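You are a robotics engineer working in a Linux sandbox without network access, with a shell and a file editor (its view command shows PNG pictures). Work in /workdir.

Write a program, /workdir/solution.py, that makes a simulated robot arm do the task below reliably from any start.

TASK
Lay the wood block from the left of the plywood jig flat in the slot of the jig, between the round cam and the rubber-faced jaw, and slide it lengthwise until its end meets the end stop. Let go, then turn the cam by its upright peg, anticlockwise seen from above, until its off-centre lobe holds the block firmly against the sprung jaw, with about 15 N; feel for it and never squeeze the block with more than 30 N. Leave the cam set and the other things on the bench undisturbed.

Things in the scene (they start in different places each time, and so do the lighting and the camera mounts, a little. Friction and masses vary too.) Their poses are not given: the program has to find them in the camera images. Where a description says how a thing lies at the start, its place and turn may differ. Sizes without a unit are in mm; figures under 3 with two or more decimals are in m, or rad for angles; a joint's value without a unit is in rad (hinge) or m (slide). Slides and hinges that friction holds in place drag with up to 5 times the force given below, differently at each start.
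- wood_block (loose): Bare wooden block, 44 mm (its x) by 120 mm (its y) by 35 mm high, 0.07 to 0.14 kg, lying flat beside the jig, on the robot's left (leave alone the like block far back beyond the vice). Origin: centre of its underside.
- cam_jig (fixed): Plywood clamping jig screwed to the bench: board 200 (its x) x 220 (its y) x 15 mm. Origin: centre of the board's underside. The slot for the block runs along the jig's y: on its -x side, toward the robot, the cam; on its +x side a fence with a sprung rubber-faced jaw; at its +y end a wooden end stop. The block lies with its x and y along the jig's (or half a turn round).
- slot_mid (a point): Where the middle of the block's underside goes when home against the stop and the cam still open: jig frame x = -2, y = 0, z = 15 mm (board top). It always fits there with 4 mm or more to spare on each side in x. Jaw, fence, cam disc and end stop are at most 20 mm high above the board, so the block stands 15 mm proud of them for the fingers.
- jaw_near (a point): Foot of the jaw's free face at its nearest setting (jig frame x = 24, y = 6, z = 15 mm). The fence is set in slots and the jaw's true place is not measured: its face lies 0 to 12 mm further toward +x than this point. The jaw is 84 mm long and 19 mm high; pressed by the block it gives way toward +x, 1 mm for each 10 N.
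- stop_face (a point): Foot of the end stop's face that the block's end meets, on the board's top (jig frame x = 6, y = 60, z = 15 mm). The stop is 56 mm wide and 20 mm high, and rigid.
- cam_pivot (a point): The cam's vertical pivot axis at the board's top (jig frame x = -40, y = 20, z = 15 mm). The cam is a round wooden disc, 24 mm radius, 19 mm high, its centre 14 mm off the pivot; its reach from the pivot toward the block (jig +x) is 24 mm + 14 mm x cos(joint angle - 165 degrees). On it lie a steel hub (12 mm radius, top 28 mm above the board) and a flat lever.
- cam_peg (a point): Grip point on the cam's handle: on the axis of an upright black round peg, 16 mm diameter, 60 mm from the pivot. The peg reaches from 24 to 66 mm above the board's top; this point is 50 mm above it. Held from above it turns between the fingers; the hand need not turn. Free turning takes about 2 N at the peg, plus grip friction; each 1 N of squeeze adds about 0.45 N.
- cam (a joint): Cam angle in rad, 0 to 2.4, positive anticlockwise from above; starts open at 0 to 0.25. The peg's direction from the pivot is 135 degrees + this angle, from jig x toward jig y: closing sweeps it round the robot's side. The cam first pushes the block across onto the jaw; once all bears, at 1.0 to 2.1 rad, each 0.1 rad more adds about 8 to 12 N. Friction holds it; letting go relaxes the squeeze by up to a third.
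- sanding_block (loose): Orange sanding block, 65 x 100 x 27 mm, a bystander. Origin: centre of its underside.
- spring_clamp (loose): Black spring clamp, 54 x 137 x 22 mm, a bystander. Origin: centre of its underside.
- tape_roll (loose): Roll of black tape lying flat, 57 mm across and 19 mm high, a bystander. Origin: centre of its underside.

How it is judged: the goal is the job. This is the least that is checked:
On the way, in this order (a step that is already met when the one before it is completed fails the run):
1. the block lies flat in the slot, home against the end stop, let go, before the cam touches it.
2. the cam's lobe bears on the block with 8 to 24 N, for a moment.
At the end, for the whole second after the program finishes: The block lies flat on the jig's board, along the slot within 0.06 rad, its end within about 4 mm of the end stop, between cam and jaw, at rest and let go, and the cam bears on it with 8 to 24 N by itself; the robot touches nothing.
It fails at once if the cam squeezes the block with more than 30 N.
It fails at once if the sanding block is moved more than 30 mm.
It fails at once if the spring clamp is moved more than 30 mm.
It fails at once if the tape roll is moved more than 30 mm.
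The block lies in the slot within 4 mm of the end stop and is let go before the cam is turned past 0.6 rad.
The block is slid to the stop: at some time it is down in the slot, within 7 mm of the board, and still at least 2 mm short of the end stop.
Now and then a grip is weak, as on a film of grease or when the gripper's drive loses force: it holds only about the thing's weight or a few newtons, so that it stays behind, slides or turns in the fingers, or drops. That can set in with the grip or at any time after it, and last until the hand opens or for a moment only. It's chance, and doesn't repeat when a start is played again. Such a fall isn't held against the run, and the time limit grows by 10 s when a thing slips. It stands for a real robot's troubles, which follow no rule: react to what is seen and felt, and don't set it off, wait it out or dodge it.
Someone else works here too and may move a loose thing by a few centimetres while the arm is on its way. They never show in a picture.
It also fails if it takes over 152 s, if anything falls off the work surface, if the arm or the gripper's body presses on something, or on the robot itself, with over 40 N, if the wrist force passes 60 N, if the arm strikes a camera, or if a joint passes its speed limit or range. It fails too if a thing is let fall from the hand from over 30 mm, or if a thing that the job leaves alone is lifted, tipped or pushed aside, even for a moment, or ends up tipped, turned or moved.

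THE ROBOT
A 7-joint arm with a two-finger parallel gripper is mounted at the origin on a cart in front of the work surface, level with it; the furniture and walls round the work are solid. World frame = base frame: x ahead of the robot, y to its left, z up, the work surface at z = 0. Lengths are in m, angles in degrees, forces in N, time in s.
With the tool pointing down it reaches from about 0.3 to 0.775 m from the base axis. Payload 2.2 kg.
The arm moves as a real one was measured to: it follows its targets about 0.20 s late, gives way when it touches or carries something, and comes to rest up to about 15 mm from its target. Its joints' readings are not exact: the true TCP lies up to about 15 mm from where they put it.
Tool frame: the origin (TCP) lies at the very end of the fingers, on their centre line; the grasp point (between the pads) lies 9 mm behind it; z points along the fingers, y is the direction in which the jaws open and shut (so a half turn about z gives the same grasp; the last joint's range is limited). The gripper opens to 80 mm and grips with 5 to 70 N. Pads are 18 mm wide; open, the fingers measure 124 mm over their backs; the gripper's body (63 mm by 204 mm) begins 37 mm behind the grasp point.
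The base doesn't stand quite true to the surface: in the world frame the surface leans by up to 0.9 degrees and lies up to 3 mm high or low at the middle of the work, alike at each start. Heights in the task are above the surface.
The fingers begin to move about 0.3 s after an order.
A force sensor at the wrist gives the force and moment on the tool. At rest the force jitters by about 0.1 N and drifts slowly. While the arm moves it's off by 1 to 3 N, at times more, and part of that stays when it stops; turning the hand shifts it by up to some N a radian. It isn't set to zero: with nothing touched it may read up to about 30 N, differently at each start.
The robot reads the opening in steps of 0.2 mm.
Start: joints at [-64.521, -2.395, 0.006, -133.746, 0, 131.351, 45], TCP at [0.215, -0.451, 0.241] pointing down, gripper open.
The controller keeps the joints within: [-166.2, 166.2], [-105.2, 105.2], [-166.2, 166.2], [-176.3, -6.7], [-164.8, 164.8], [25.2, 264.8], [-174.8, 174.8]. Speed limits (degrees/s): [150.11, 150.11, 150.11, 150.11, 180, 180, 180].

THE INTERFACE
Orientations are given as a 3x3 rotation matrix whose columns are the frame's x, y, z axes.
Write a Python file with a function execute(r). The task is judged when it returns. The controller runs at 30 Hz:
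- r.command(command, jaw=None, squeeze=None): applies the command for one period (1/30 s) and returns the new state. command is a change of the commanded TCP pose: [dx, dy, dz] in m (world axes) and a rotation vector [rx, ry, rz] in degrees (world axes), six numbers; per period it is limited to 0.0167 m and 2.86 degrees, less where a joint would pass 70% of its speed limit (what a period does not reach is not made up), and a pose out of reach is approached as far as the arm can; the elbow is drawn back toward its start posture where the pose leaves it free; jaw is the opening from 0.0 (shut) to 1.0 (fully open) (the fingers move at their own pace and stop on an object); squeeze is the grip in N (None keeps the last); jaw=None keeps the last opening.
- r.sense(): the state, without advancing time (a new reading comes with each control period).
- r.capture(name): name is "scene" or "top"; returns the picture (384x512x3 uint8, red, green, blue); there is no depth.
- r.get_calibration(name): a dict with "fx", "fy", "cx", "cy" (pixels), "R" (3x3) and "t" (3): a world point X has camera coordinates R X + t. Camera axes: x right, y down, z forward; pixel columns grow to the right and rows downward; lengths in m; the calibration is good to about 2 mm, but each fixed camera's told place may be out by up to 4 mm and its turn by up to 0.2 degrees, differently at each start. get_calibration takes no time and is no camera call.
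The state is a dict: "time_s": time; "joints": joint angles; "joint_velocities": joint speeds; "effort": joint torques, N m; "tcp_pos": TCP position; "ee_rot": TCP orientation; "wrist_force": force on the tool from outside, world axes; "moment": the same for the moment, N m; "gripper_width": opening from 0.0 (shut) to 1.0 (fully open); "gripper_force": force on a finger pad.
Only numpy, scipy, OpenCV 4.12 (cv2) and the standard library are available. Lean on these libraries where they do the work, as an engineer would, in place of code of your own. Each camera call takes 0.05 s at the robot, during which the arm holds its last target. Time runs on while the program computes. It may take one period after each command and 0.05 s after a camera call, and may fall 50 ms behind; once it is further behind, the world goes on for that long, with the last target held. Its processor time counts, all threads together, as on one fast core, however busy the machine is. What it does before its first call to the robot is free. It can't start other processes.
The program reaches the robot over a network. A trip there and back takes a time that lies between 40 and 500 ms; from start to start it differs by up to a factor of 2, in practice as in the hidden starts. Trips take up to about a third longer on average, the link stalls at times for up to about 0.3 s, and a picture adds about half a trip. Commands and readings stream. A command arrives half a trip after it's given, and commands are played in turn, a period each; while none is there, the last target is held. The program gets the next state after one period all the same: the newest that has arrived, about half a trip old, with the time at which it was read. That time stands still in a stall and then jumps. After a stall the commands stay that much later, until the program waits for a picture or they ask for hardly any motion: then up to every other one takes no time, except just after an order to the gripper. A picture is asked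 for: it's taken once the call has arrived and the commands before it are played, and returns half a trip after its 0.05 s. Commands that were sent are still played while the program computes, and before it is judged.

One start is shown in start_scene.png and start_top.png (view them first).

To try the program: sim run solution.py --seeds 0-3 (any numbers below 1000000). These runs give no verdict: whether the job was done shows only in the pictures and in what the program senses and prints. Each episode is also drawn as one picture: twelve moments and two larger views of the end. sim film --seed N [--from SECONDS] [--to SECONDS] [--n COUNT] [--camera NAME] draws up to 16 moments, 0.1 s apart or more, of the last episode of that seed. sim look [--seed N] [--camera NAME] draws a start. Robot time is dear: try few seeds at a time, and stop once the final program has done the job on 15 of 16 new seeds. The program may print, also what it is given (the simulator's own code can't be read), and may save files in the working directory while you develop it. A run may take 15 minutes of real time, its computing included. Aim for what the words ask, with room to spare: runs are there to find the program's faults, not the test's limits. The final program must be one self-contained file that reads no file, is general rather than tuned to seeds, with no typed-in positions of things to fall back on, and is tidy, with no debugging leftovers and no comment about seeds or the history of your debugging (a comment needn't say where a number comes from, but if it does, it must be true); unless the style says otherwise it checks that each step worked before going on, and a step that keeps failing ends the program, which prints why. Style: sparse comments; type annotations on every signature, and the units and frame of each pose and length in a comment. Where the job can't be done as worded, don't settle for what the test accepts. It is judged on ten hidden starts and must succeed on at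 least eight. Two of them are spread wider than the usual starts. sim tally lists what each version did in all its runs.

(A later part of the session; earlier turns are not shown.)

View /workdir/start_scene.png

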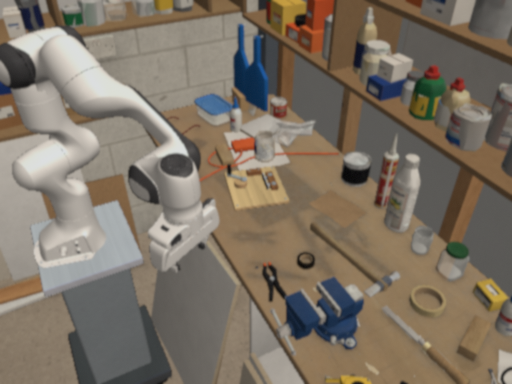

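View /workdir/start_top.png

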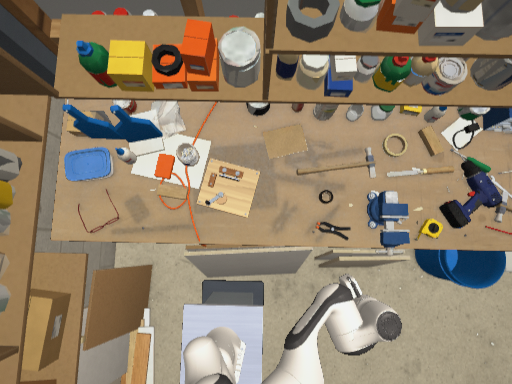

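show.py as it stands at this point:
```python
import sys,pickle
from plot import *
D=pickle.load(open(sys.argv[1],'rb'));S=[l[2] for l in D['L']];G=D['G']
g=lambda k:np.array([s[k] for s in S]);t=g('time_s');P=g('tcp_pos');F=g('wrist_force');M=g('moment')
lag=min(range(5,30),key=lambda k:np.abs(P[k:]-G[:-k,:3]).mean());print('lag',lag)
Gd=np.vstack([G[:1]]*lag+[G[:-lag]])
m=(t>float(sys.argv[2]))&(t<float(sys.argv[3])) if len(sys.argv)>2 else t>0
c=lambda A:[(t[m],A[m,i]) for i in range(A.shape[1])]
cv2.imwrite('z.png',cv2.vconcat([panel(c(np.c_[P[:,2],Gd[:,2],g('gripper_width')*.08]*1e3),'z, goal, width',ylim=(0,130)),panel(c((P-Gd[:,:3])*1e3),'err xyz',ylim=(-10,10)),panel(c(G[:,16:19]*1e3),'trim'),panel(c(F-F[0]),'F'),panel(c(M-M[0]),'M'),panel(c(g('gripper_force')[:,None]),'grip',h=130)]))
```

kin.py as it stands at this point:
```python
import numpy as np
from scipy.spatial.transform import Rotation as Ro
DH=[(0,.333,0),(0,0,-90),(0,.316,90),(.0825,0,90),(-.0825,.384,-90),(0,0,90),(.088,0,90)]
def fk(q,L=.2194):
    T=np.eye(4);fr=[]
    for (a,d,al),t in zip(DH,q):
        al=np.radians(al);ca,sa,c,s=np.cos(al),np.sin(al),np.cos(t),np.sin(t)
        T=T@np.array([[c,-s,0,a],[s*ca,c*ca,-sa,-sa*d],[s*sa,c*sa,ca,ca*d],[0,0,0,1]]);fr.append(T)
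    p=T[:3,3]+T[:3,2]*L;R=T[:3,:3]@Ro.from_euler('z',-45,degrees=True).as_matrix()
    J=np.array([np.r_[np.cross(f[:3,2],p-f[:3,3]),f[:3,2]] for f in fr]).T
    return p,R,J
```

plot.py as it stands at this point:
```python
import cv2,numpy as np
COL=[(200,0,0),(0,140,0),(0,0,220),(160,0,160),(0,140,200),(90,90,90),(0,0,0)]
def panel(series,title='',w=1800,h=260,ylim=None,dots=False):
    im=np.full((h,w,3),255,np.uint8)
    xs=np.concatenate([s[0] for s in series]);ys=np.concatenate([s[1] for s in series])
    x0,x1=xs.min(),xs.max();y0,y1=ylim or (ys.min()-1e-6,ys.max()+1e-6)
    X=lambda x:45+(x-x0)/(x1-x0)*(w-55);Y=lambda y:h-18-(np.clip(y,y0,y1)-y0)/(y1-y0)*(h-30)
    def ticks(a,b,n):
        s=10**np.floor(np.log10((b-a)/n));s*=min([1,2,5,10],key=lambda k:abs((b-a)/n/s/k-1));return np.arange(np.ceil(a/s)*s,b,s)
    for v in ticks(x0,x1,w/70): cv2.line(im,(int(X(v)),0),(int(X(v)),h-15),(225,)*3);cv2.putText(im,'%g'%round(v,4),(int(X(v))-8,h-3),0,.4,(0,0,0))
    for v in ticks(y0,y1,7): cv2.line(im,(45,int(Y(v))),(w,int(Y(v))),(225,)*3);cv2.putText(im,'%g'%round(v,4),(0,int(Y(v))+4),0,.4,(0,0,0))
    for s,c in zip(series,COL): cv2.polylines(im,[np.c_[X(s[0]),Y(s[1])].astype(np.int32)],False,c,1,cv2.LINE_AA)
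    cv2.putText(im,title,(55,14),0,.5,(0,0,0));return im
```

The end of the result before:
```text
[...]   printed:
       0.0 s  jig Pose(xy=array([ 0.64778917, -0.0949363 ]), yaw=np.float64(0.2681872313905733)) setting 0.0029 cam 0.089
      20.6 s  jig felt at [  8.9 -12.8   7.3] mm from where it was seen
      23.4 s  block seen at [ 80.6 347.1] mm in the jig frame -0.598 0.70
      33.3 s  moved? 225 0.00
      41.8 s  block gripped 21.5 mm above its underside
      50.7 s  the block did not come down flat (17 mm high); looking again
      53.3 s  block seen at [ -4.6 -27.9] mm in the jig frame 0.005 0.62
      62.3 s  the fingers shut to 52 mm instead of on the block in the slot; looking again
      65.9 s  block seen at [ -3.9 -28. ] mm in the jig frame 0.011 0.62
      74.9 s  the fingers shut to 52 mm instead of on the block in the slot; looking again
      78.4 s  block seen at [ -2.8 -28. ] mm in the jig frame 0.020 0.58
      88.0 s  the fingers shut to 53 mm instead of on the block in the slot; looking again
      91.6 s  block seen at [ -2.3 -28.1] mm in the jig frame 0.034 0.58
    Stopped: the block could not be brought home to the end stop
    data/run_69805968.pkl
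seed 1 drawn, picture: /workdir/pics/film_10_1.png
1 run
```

```bash
cd /workdir; python3 show.py data/run_69805968.pkl 0 66
```

View /workdir/z.png

View /workdir/pics/film_10_1.png

```text
lag 21
```

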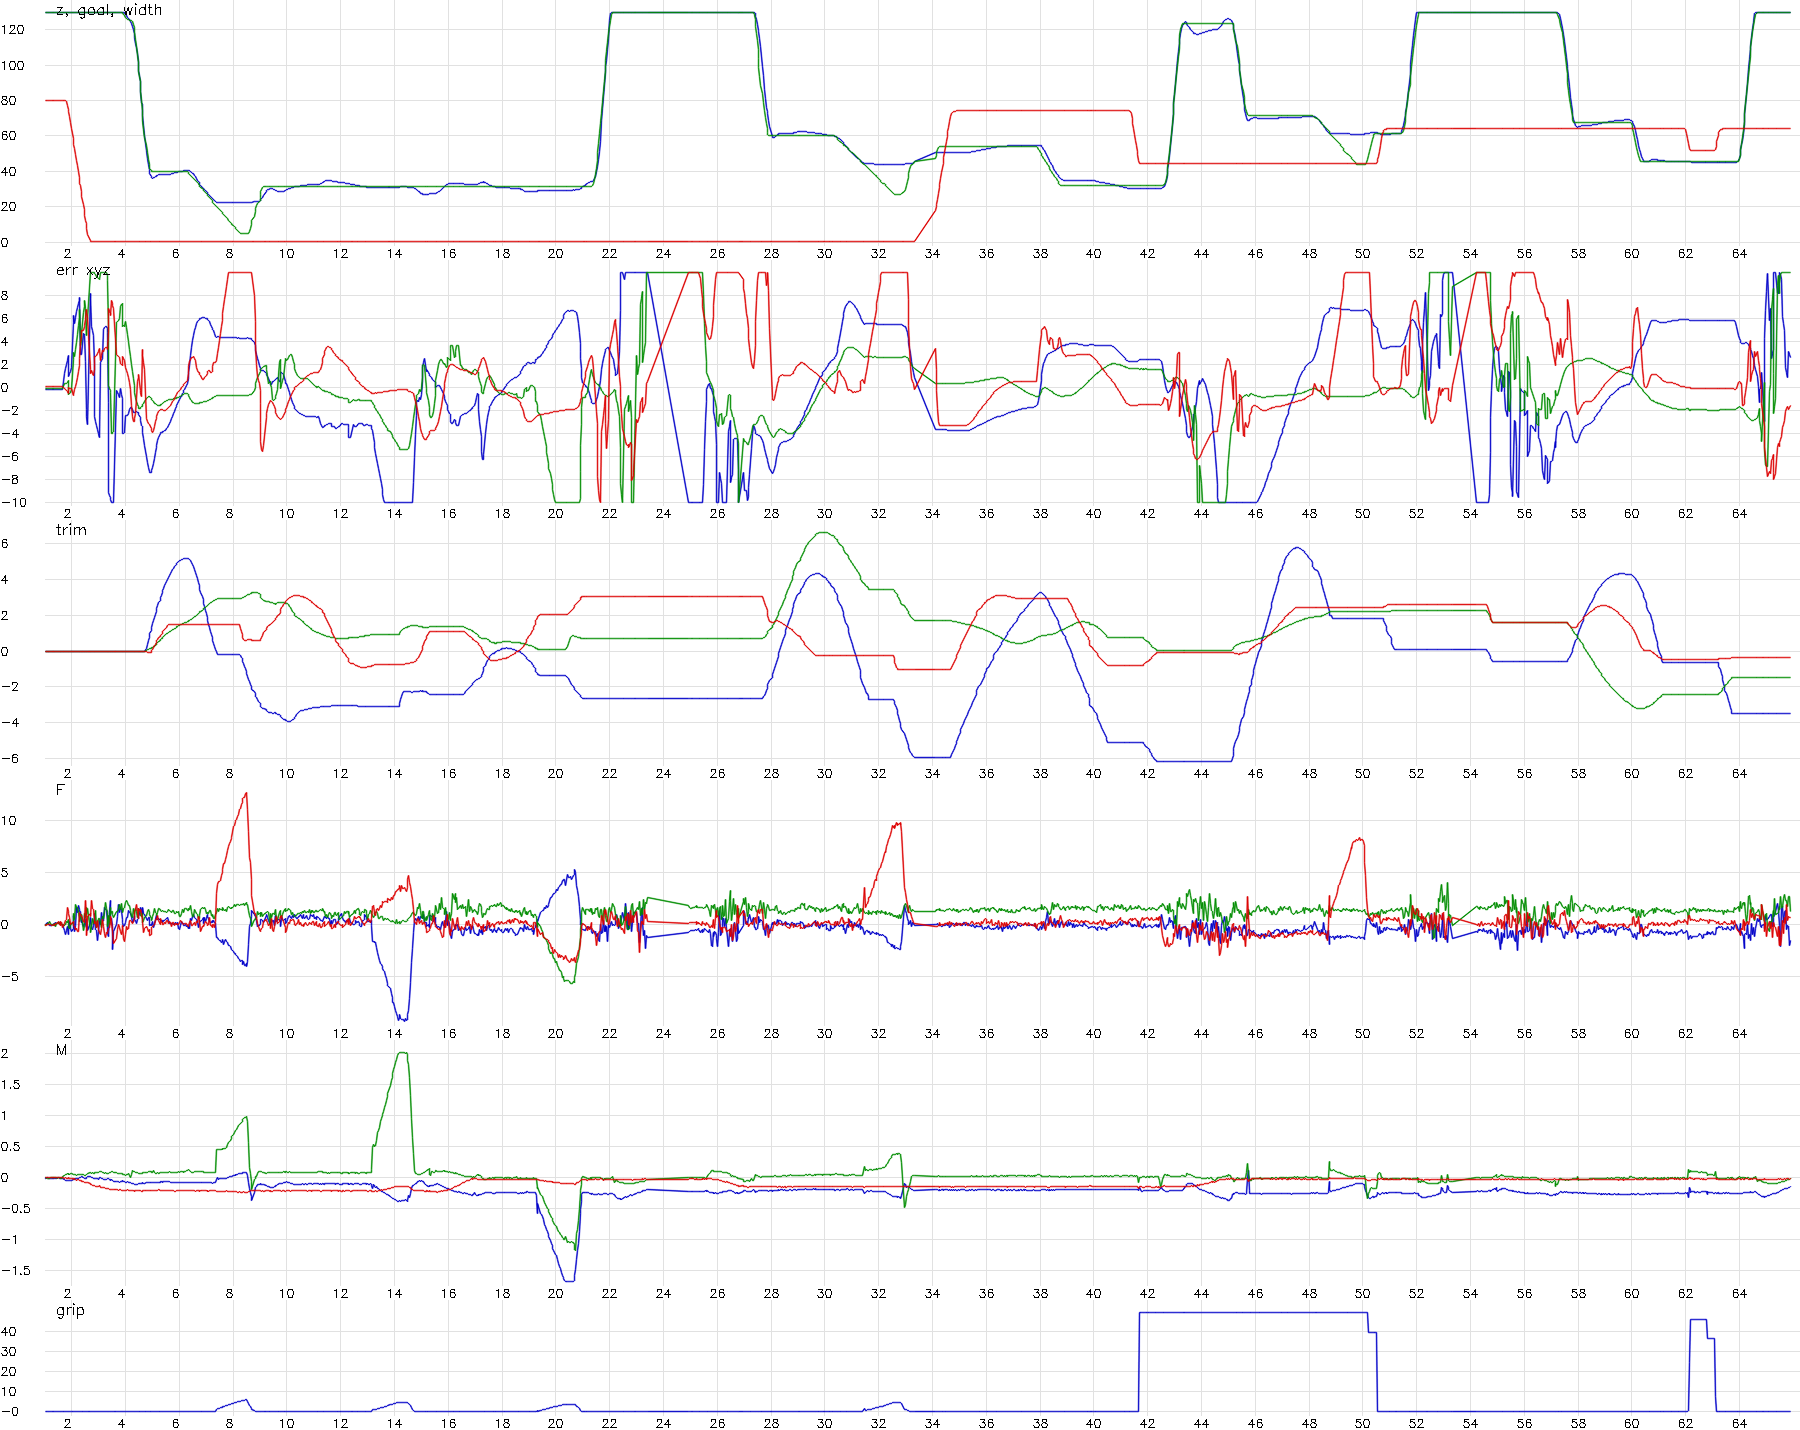

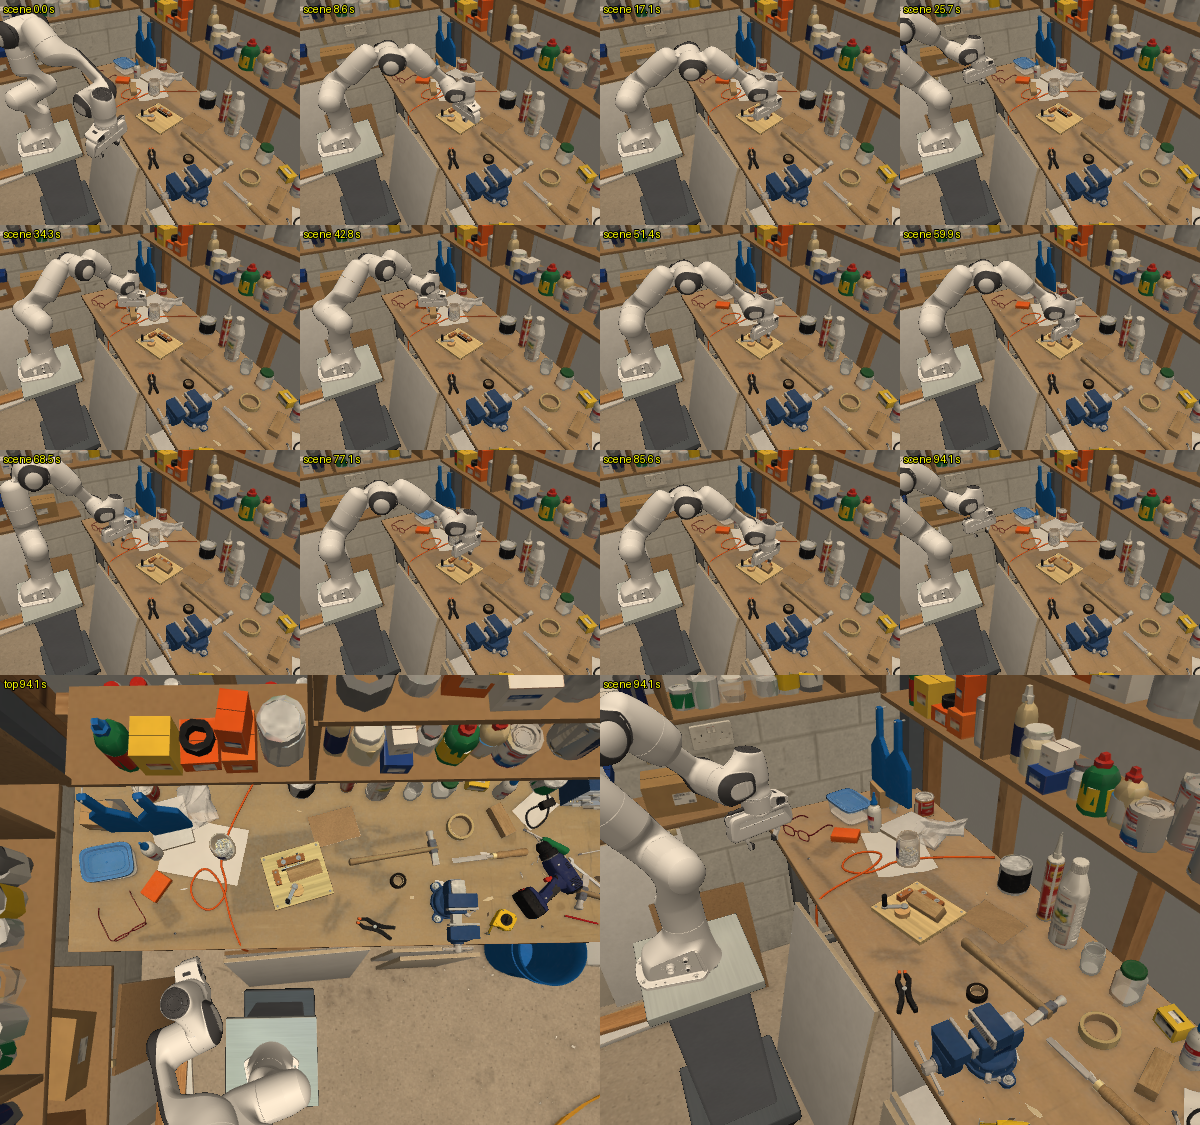

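```bash
cd /workdir; cat > ident.py <<'E'
import pickle,sys,numpy as np
from kin import *
from plot import *
np.set_printoptions(suppress=True,linewidth=200,precision=2)
D=pickle.load(open(sys.argv[1],'rb'));S=[l[2] for l in D['L']];G=D['G']
g=lambda k:np.array([s[k] for s in S]);t=g('time_s');q=np.radians(g('joints'));v=np.radians(g('joint_velocities'));E=g('effort');F=g('wrist_force');P=g('tcp_pos')
def frames(q):
    T=np.eye(4);fr=[]
    for (a,d,al),t in zip(DH,q):
        al=np.radians(al);ca,sa,c,s=np.cos(al),np.sin(al),np.cos(t),np.sin(t)
        T=T@np.array([[c,-s,0,a],[s*ca,c*ca,-sa,-sa*d],[s*sa,c*sa,ca,ca*d],[0,0,0,1]]);fr.append(T)
    return fr
def Yg(q):
    fr=frames(q);Y=np.zeros((7,28));z=np.array([0,0,9.81])
    for j in range(7):
        for k in range(j,7):
            Y[j,4*k]=np.cross(fr[j][:3,2],fr[k][:3,3]-fr[j][:3,3])@z
            for a in range(3):Y[j,4*k+1+a]=np.cross(fr[j][:3,2],fr[k][:3,a])@z
    return Y
Y=np.array([Yg(x) for x in q])
acc=np.gradient(cv2.blur(v,(1,3)),axis=0)*30
free=(np.linalg.norm(F-np.median(F,0),axis=1)<2.2)&(abs(acc).max(1)<.5)&(g('gripper_force')<1)
A=[];b=[]
for i in np.nonzero(free)[0]:
  for j in range(7):
    if abs(v[i,j])>.004:
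        e=np.eye(7)[j];A.append(np.r_[Y[i,j],e*np.sign(v[i,j]),e*v[i,j],e]);b.append(E[i,j])
A=np.array(A);b=np.array(b);x=np.linalg.solve(A.T@A+1e-3*np.eye(49),A.T@b);print(np.std(A@x-b),x[28:].reshape(3,7))
tau=E-Y@x[:28]
Kq=np.diag([40,30,50,25,35,25,10.]);Kx=np.diag([750,750,750,15,15,15.])
lag=int(sys.argv[2]);tm=np.zeros_like(tau);dqs=tm.copy()
for i in range(lag,len(S)):
    J=fk(q[i])[2];J0=fk(q[i],.107)[2]
    e=np.r_[G[i-lag,4:7]-P[i],(Ro.from_rotvec(G[i-lag,7:10])*Ro.from_matrix(S[i]['ee_rot']).inv()).as_rotvec()]
    dqs[i]=np.linalg.pinv(J)@e;tm[i]=(Kq+J0.T@Kx@J0)@dqs[i]
m=(t>float(sys.argv[3]))&(t<float(sys.argv[4]))
cv2.imwrite('z.png',cv2.vconcat([panel([(t[m],tau[m,j]),(t[m],tm[m,j]),(t[m],np.degrees(v[m,j])),(t[m],G[np.nonzero(m)[0]-lag,22+j])],f'j{j+1} effort-grav, model, vel, drag',ylim=(-4,4)) for j in range(7)]))
np.savez('data/id.npz',tau=tau,dq=dqs,v=v,q=q,t=t,free=free)
E
python3 ident.py data/run_69805968.pkl 14 25 52
```

View /workdir/z.png

```text
0.25597679780705207 [[ 0.8   1.34  0.47  0.77  0.9   0.59  0.39]
 [-0.05  0.07  1.83  0.26 -0.01 -0.12  0.04]
 [ 0.12  3.73  0.09 -2.61 -0.04 38.3  -0.  ]]
```

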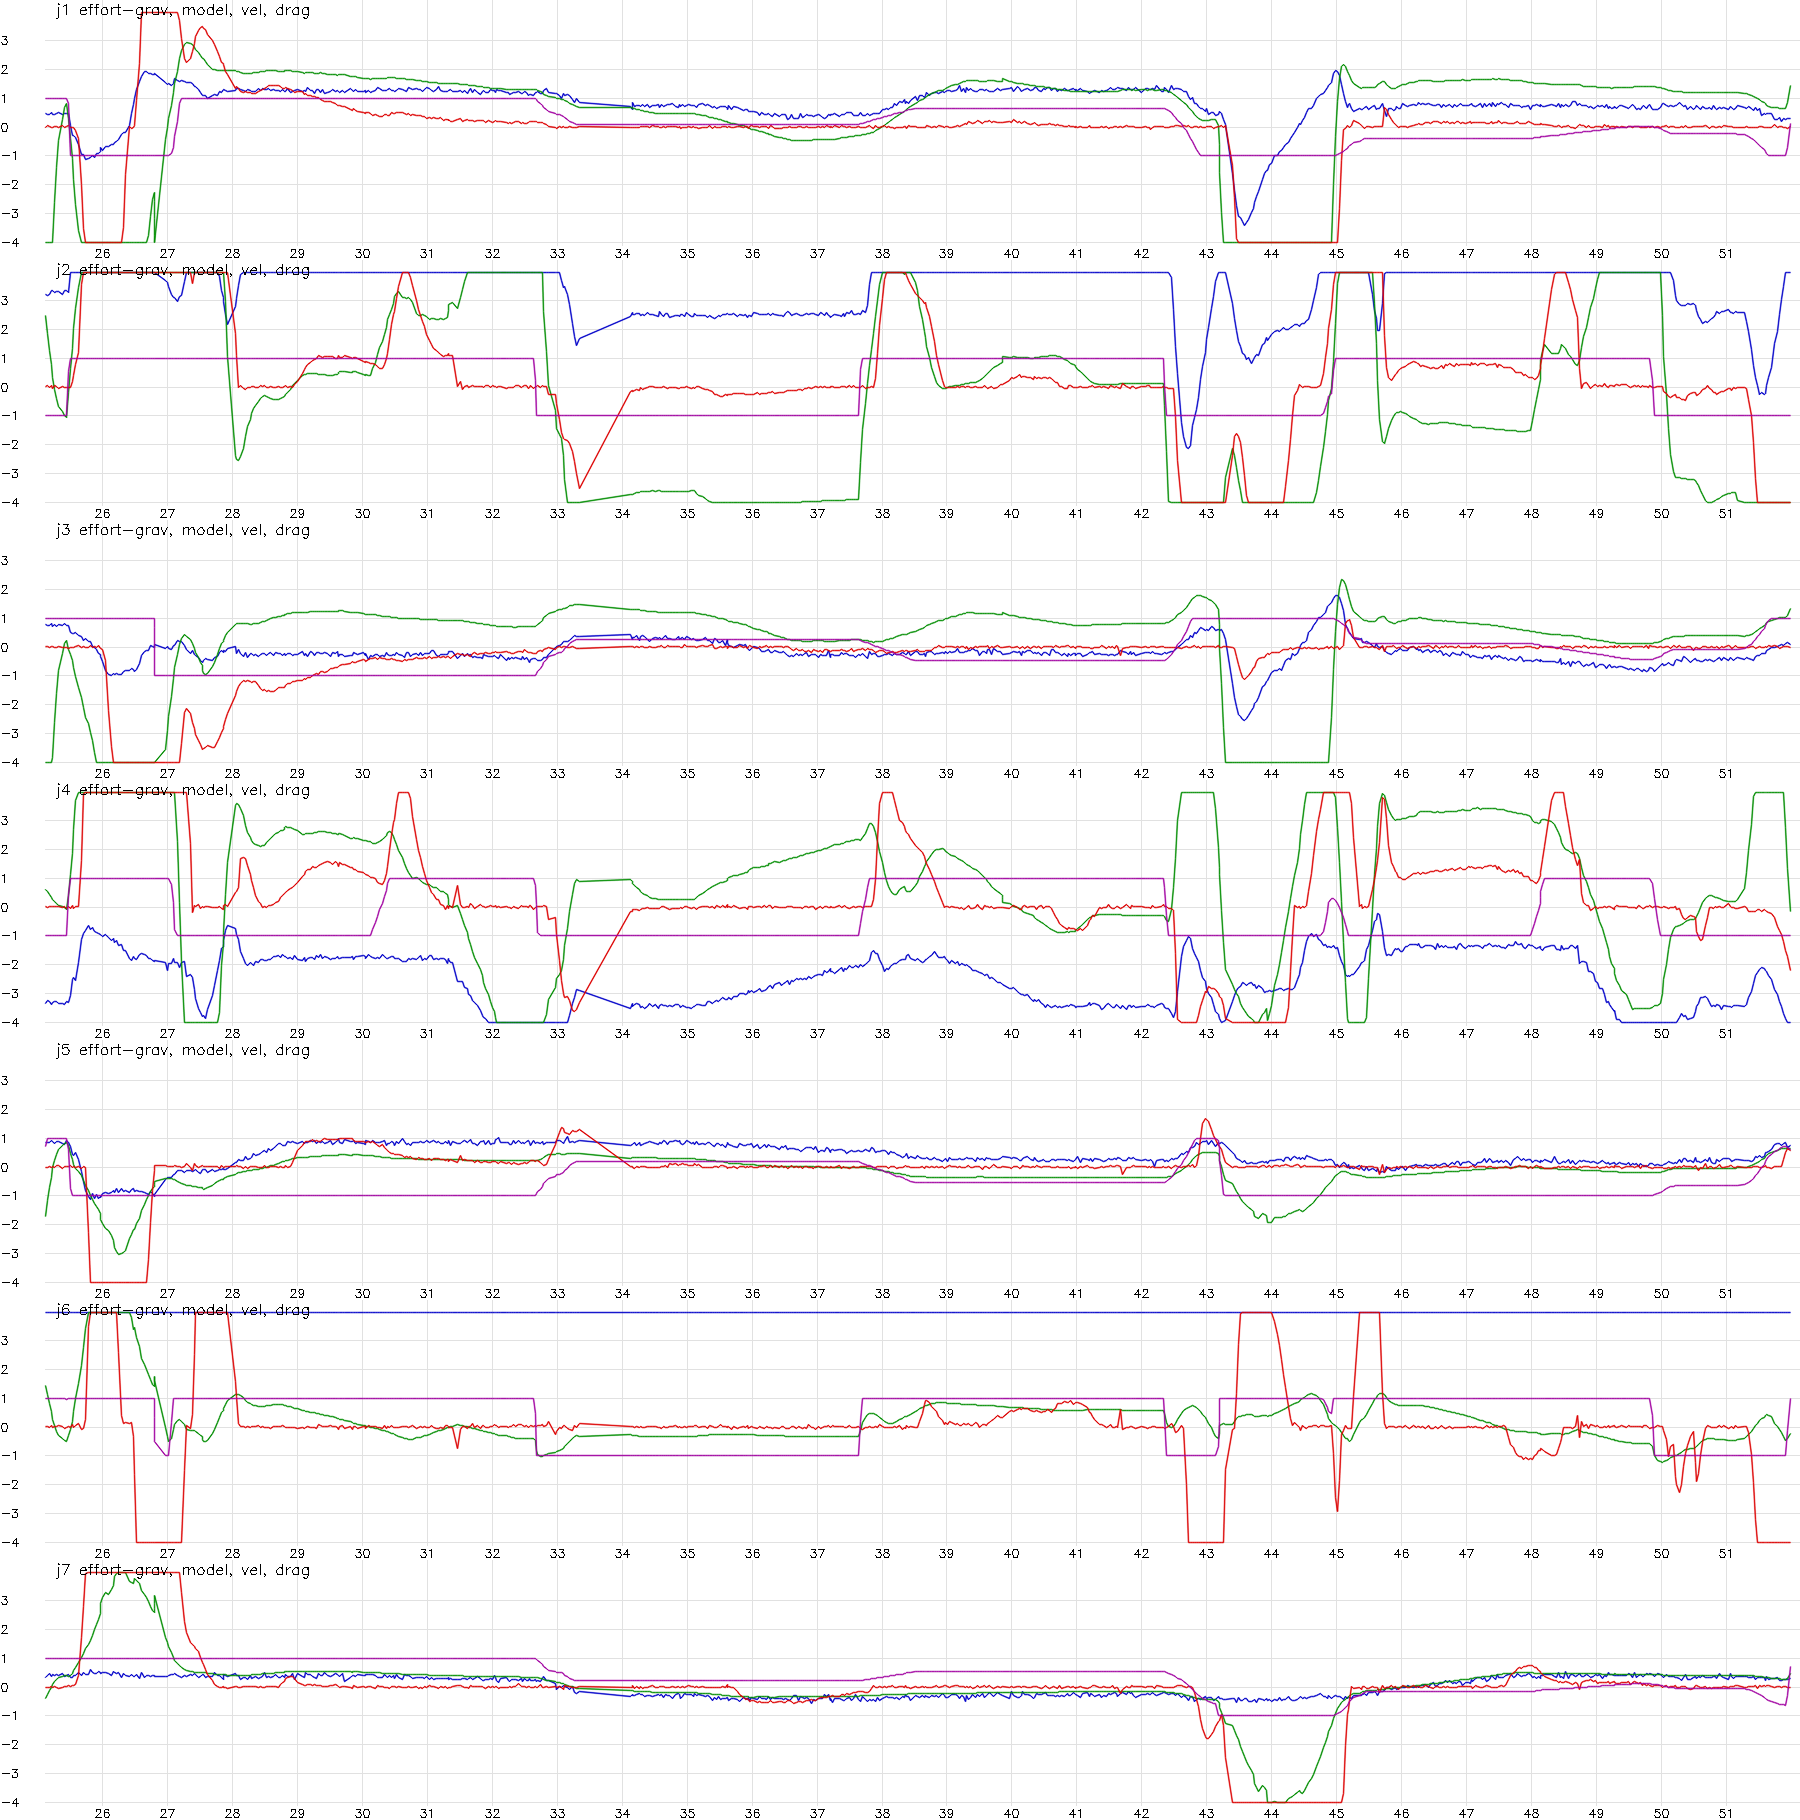

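```bash
cd /workdir; cat > id2.py <<'E'
import numpy as np,cv2
from kin import *
from plot import *
np.set_printoptions(suppress=True,linewidth=200,precision=2)
d=np.load('data/id.npz');tau,dq,v,q,t=[d[k] for k in('tau','dq','v','q','t')]
sm=lambda a:cv2.blur(a,(1,7))
tau,dq,v=sm(tau),sm(dq),sm(v)
rate=abs(np.gradient(dq,axis=0)).max(1)*30
ok=(abs(v).max(1)<.03)&(rate<.04);ok[:40]=False
prs=[(i,k) for i in np.nonzero(ok)[0][::2] for k in range(i+15,min(i+130,len(t)),9) if ok[k] and abs(v[i:k]).max()<.15]
print(len(prs))
for j,cols in ((1,[1,3,5]),(3,[1,3,5]),(5,[1,3,5]),(6,[6]),(4,[0,2,4,6]),(0,[0,2,4,6])):
    A=np.array([np.r_[(dq[k]-dq[i])[cols],(v[k]-v[i])[j]] for i,k in prs]);b=np.array([tau[k,j]-tau[i,j] for i,k in prs])
    x=np.linalg.lstsq(A,b,rcond=None)[0];print(j+1,x,np.std(b),np.std(A@x-b))
i=prs[len(prs)//2][0];J0=fk(q[i],.107)[2]
print((np.diag([40,30,50,25,35,25,10.])+J0.T@np.diag([750,750,750,15,15,15.])@J0))
for L in(.107,.2194):
  A=[];b=[]
  for i,k in prs:
    J=fk(q[i],L)[2];e=dq[k]-dq[i]
    for j in(1,3,5,6):
        A.append(np.r_[np.eye(7)[j][[1,3,5,6]]*e[j],(J[:3].T@J[:3]@e)[j],(J[3:].T@J[3:]@e)[j]]);b.append(tau[k,j]-tau[i,j])
  A=np.array(A);b=np.array(b);x=np.linalg.lstsq(A,b,rcond=None)[0];print(L,x,np.std(A@x-b))
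E
python3 id2.py
```

```text
2266
2 [ 201.83 -114.96  -28.99  -28.01] 2.4508823170633143 0.256143084673313
4 [-129.89  144.24   35.75  -23.36] 1.1978662853905524 0.22424373365565767
6 [-43.98  42.2   45.93  -2.59] 0.45680390476765637 0.04336454977279681
7 [21.32 -7.27] 0.22684812892713185 0.053978739939538535
5 [ 55.89 -86.58 137.84 -37.28 -13.46] 0.20512556038978155 0.06512789139431993
1 [  90.86  223.28 -104.92   54.75  -20.56] 0.33657372588890727 0.06416856967888149
[[ 415.09    1.4   325.12   -3.32   -8.39    0.43  -15.  ]
 [   1.4   431.21   -2.88 -272.68    0.26  -75.63    0.02]
 [ 325.12   -2.88  340.57   -0.      2.23    1.28  -10.16]
 [  -3.32 -272.68   -0.    249.15   -0.04   68.92    0.16]
 [  -8.39    0.26    2.23   -0.04   50.02   -0.     11.2 ]
 [   0.43  -75.63    1.28   68.92   -0.     54.39   -0.  ]
 [ -15.      0.02  -10.16    0.16   11.2    -0.     25.  ]]
0.107 [ 27.52  28.02  24.37  11.78 343.39  11.6 ] 0.22683222832673777
0.2194 [ 35.    21.26  27.13  24.45 321.27  -6.39] 0.22768682917683405
```

```bash
cd /workdir; sed -i 's/750,750,750/400,400,400/' ident.py; cat >> ident.py <<'E'
ser=[[],[],[]]
res=[];
slow=(abs(v).max(1)<.05)&(t>4)
tau2=E-Y@x[:28]-x[42:49]
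cv2.imwrite('z.png',cv2.vconcat([panel([(t[slow],tau2[slow,j]),(t[slow],tm[slow,j]),(t[slow],np.sign(v[slow,j])*(abs(v[slow,j])>.003))],f'j{j+1} effort-grav, model, sign v',ylim=(-3.5,3.5)) for j in range(7)]))
E
python3 ident.py data/run_69805968.pkl 14 25 52
```

View /workdir/z.png

```text
0.25597679780705207 [[ 0.8   1.34  0.47  0.77  0.9   0.59  0.39]
 [-0.05  0.07  1.83  0.26 -0.01 -0.12  0.04]
 [ 0.12  3.73  0.09 -2.61 -0.04 38.3  -0.  ]]
```

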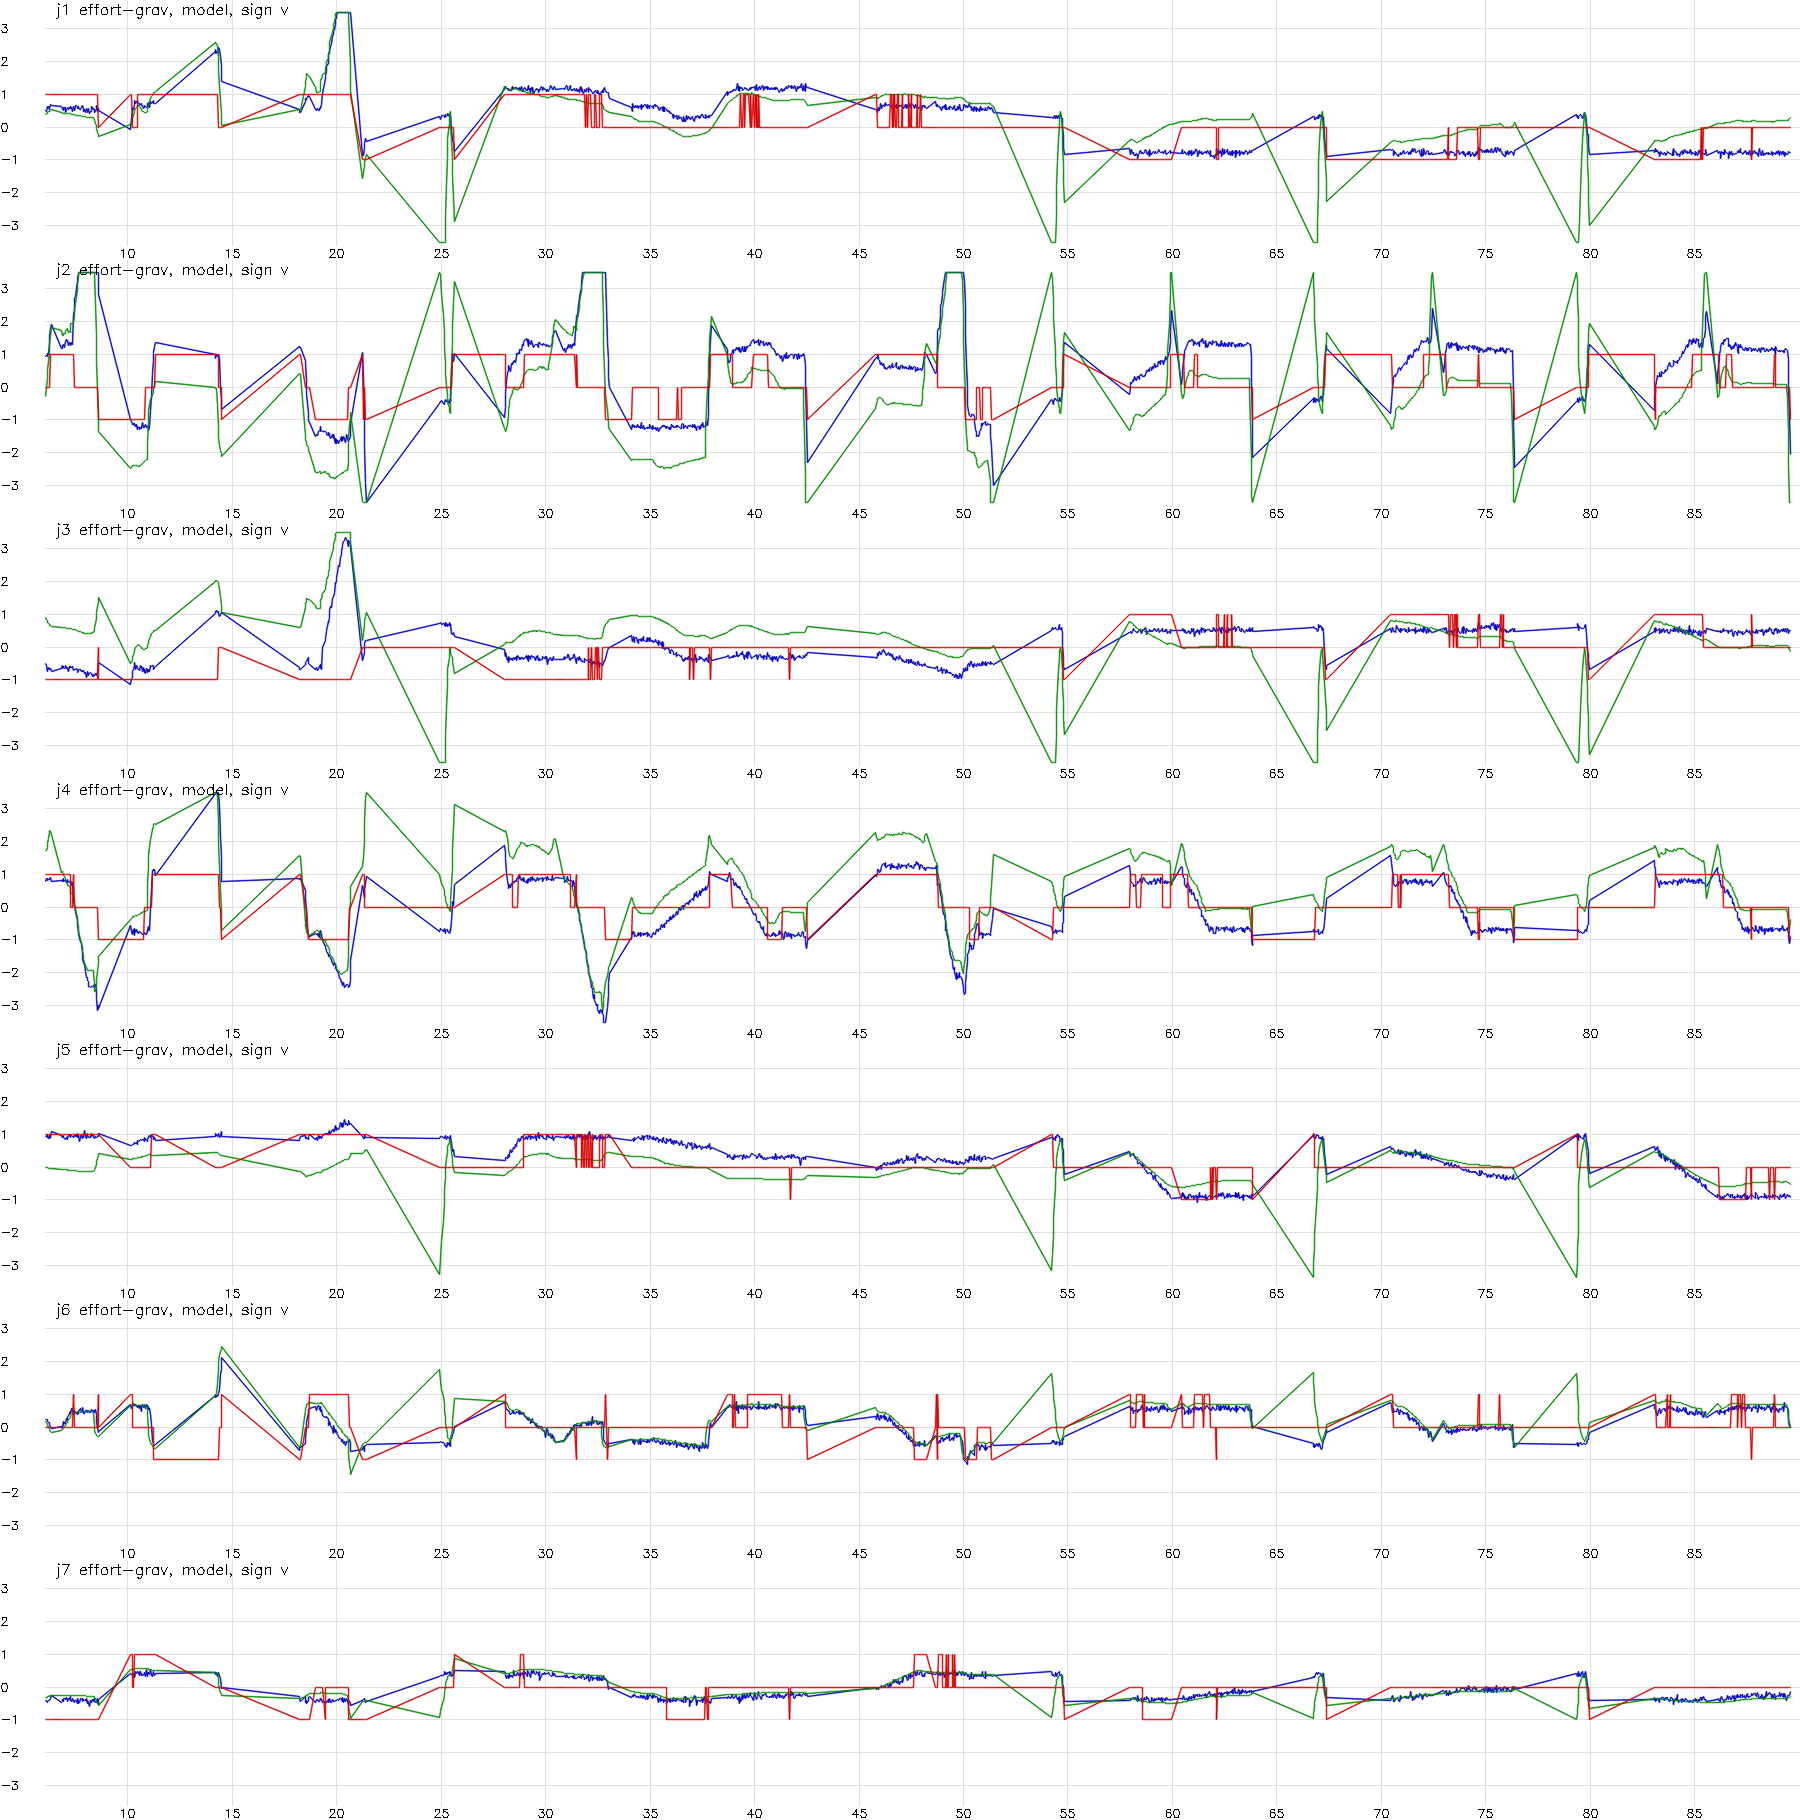

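```bash
cd /workdir; cat > armsim.py <<'E'
import numpy as np
from collections import deque
from kin import *
Q0=np.radians([-64.521,-2.395,0.006,-133.746,0,131.351,45])
Kq=np.diag([40,30,50,25,35,25,10.]);Kx=np.diag([400,400,400,15,15,15.]);Dq=np.diag([4,6,5,5,3,2,1.]);Dx=np.diag([37,37,37,2,2,2.])
class Sim:
    def __init__(s,delay=14,kn=.02,fr=(.8,1.3,.5,.8,.9,.58,.39),w=1.6):
        s.q=Q0.copy();s.qc=Q0.copy();s.v=np.zeros(7);p,R,_=fk(Q0);s.P=p;s.R=R;s.t=0;s.kn=kn;s.fr=np.array(fr);s.w=w
        s.buf=deque([s.state()]*(delay+1),maxlen=delay+1)
    def state(s):
        p,R,_=fk(s.q);return dict(time_s=s.t,joints=np.degrees(s.q),joint_velocities=np.degrees(s.v),tcp_pos=p,ee_rot=R,wrist_force=np.zeros(3),moment=np.zeros(3),gripper_width=1,gripper_force=0)
    def sense(s):return s.buf[0]
    def command(s,c,**k):
        c=np.array(c);s.P=s.P+c[:3];s.R=Ro.from_rotvec(c[3:],degrees=True).as_matrix()@s.R
        for it in range(2):
            p,R,J=fk(s.qc);Ji=np.linalg.pinv(J)
            s.qc=s.qc+Ji@np.r_[s.P-p,Ro.from_matrix(s.R@R.T).as_rotvec()]+(it==0)*s.kn*(np.eye(7)-Ji@J)@(Q0-s.qc)
        J0=fk(s.q,.107)[2];K=Kq+J0.T@Kx@J0;D=Dq+J0.T@Dx@J0
        M=np.diag([.3,.3,.2,.2,.1,.1,.1])+4*J0[:3].T@J0[:3];h=1/60
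        for _ in range(2):
            A=M/h+D+h*K;b=K@(s.qc-s.q)-J0[2]*s.w+M@s.v/h;v=s.v.copy()
            for _ in range(15):
                for j in range(7):
                    r=b[j]-A[j]@v+A[j,j]*v[j];v[j]=np.sign(r)*max(abs(r)-s.fr[j],0)/A[j,j]
            s.v=v;s.q=s.q+h*v
        s.t+=1/30;s.buf.append(s.state());return s.buf[0]
if __name__=='__main__':
    import pickle
    from plot import *
    D=pickle.load(open('data/run_69805968.pkl','rb'));L=D['L'][:1400]
    P=np.array([l[2]['tcp_pos'] for l in L]);Q=np.array([l[2]['joints'] for l in L]);G=D['G'][:1400]
    for kn in(.01,.015,.02,.03):
        s=Sim(15,kn);o=[s.command(l[0]) for l in L];Qs=np.array([x['joints'] for x in o]);print(kn,np.median(abs(Qs-Q),0).round(2))
        if kn==.02:
            Ps=np.array([x['tcp_pos'] for x in o]);i=np.arange(1400-21)
            cv2.imwrite('z.png',cv2.vconcat([panel([(i,(P[21:,k]-G[:-21,k])*1e3),(i,(Ps[21:,k]-G[:-21,k])*1e3)],'real, replica '+'xyz'[k],ylim=(-12,12)) for k in range(3)]+[panel([(i,Q[21:,2]),(i,Qs[21:,2])],'q3')]))
E
OMP_NUM_THREADS=1 python3 armsim.py
```

View /workdir/z.png

```text
0.01 [19.98  3.92 23.82  1.16 24.    3.33 13.34]
0.015 [19.55  3.63 23.32  1.13 23.24  3.28 12.97]
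0.02 [19.35  3.6  22.92  1.08 22.82  3.28 12.76]
0.03 [19.29  3.6  22.8   1.07 22.61  3.29 12.57]
```

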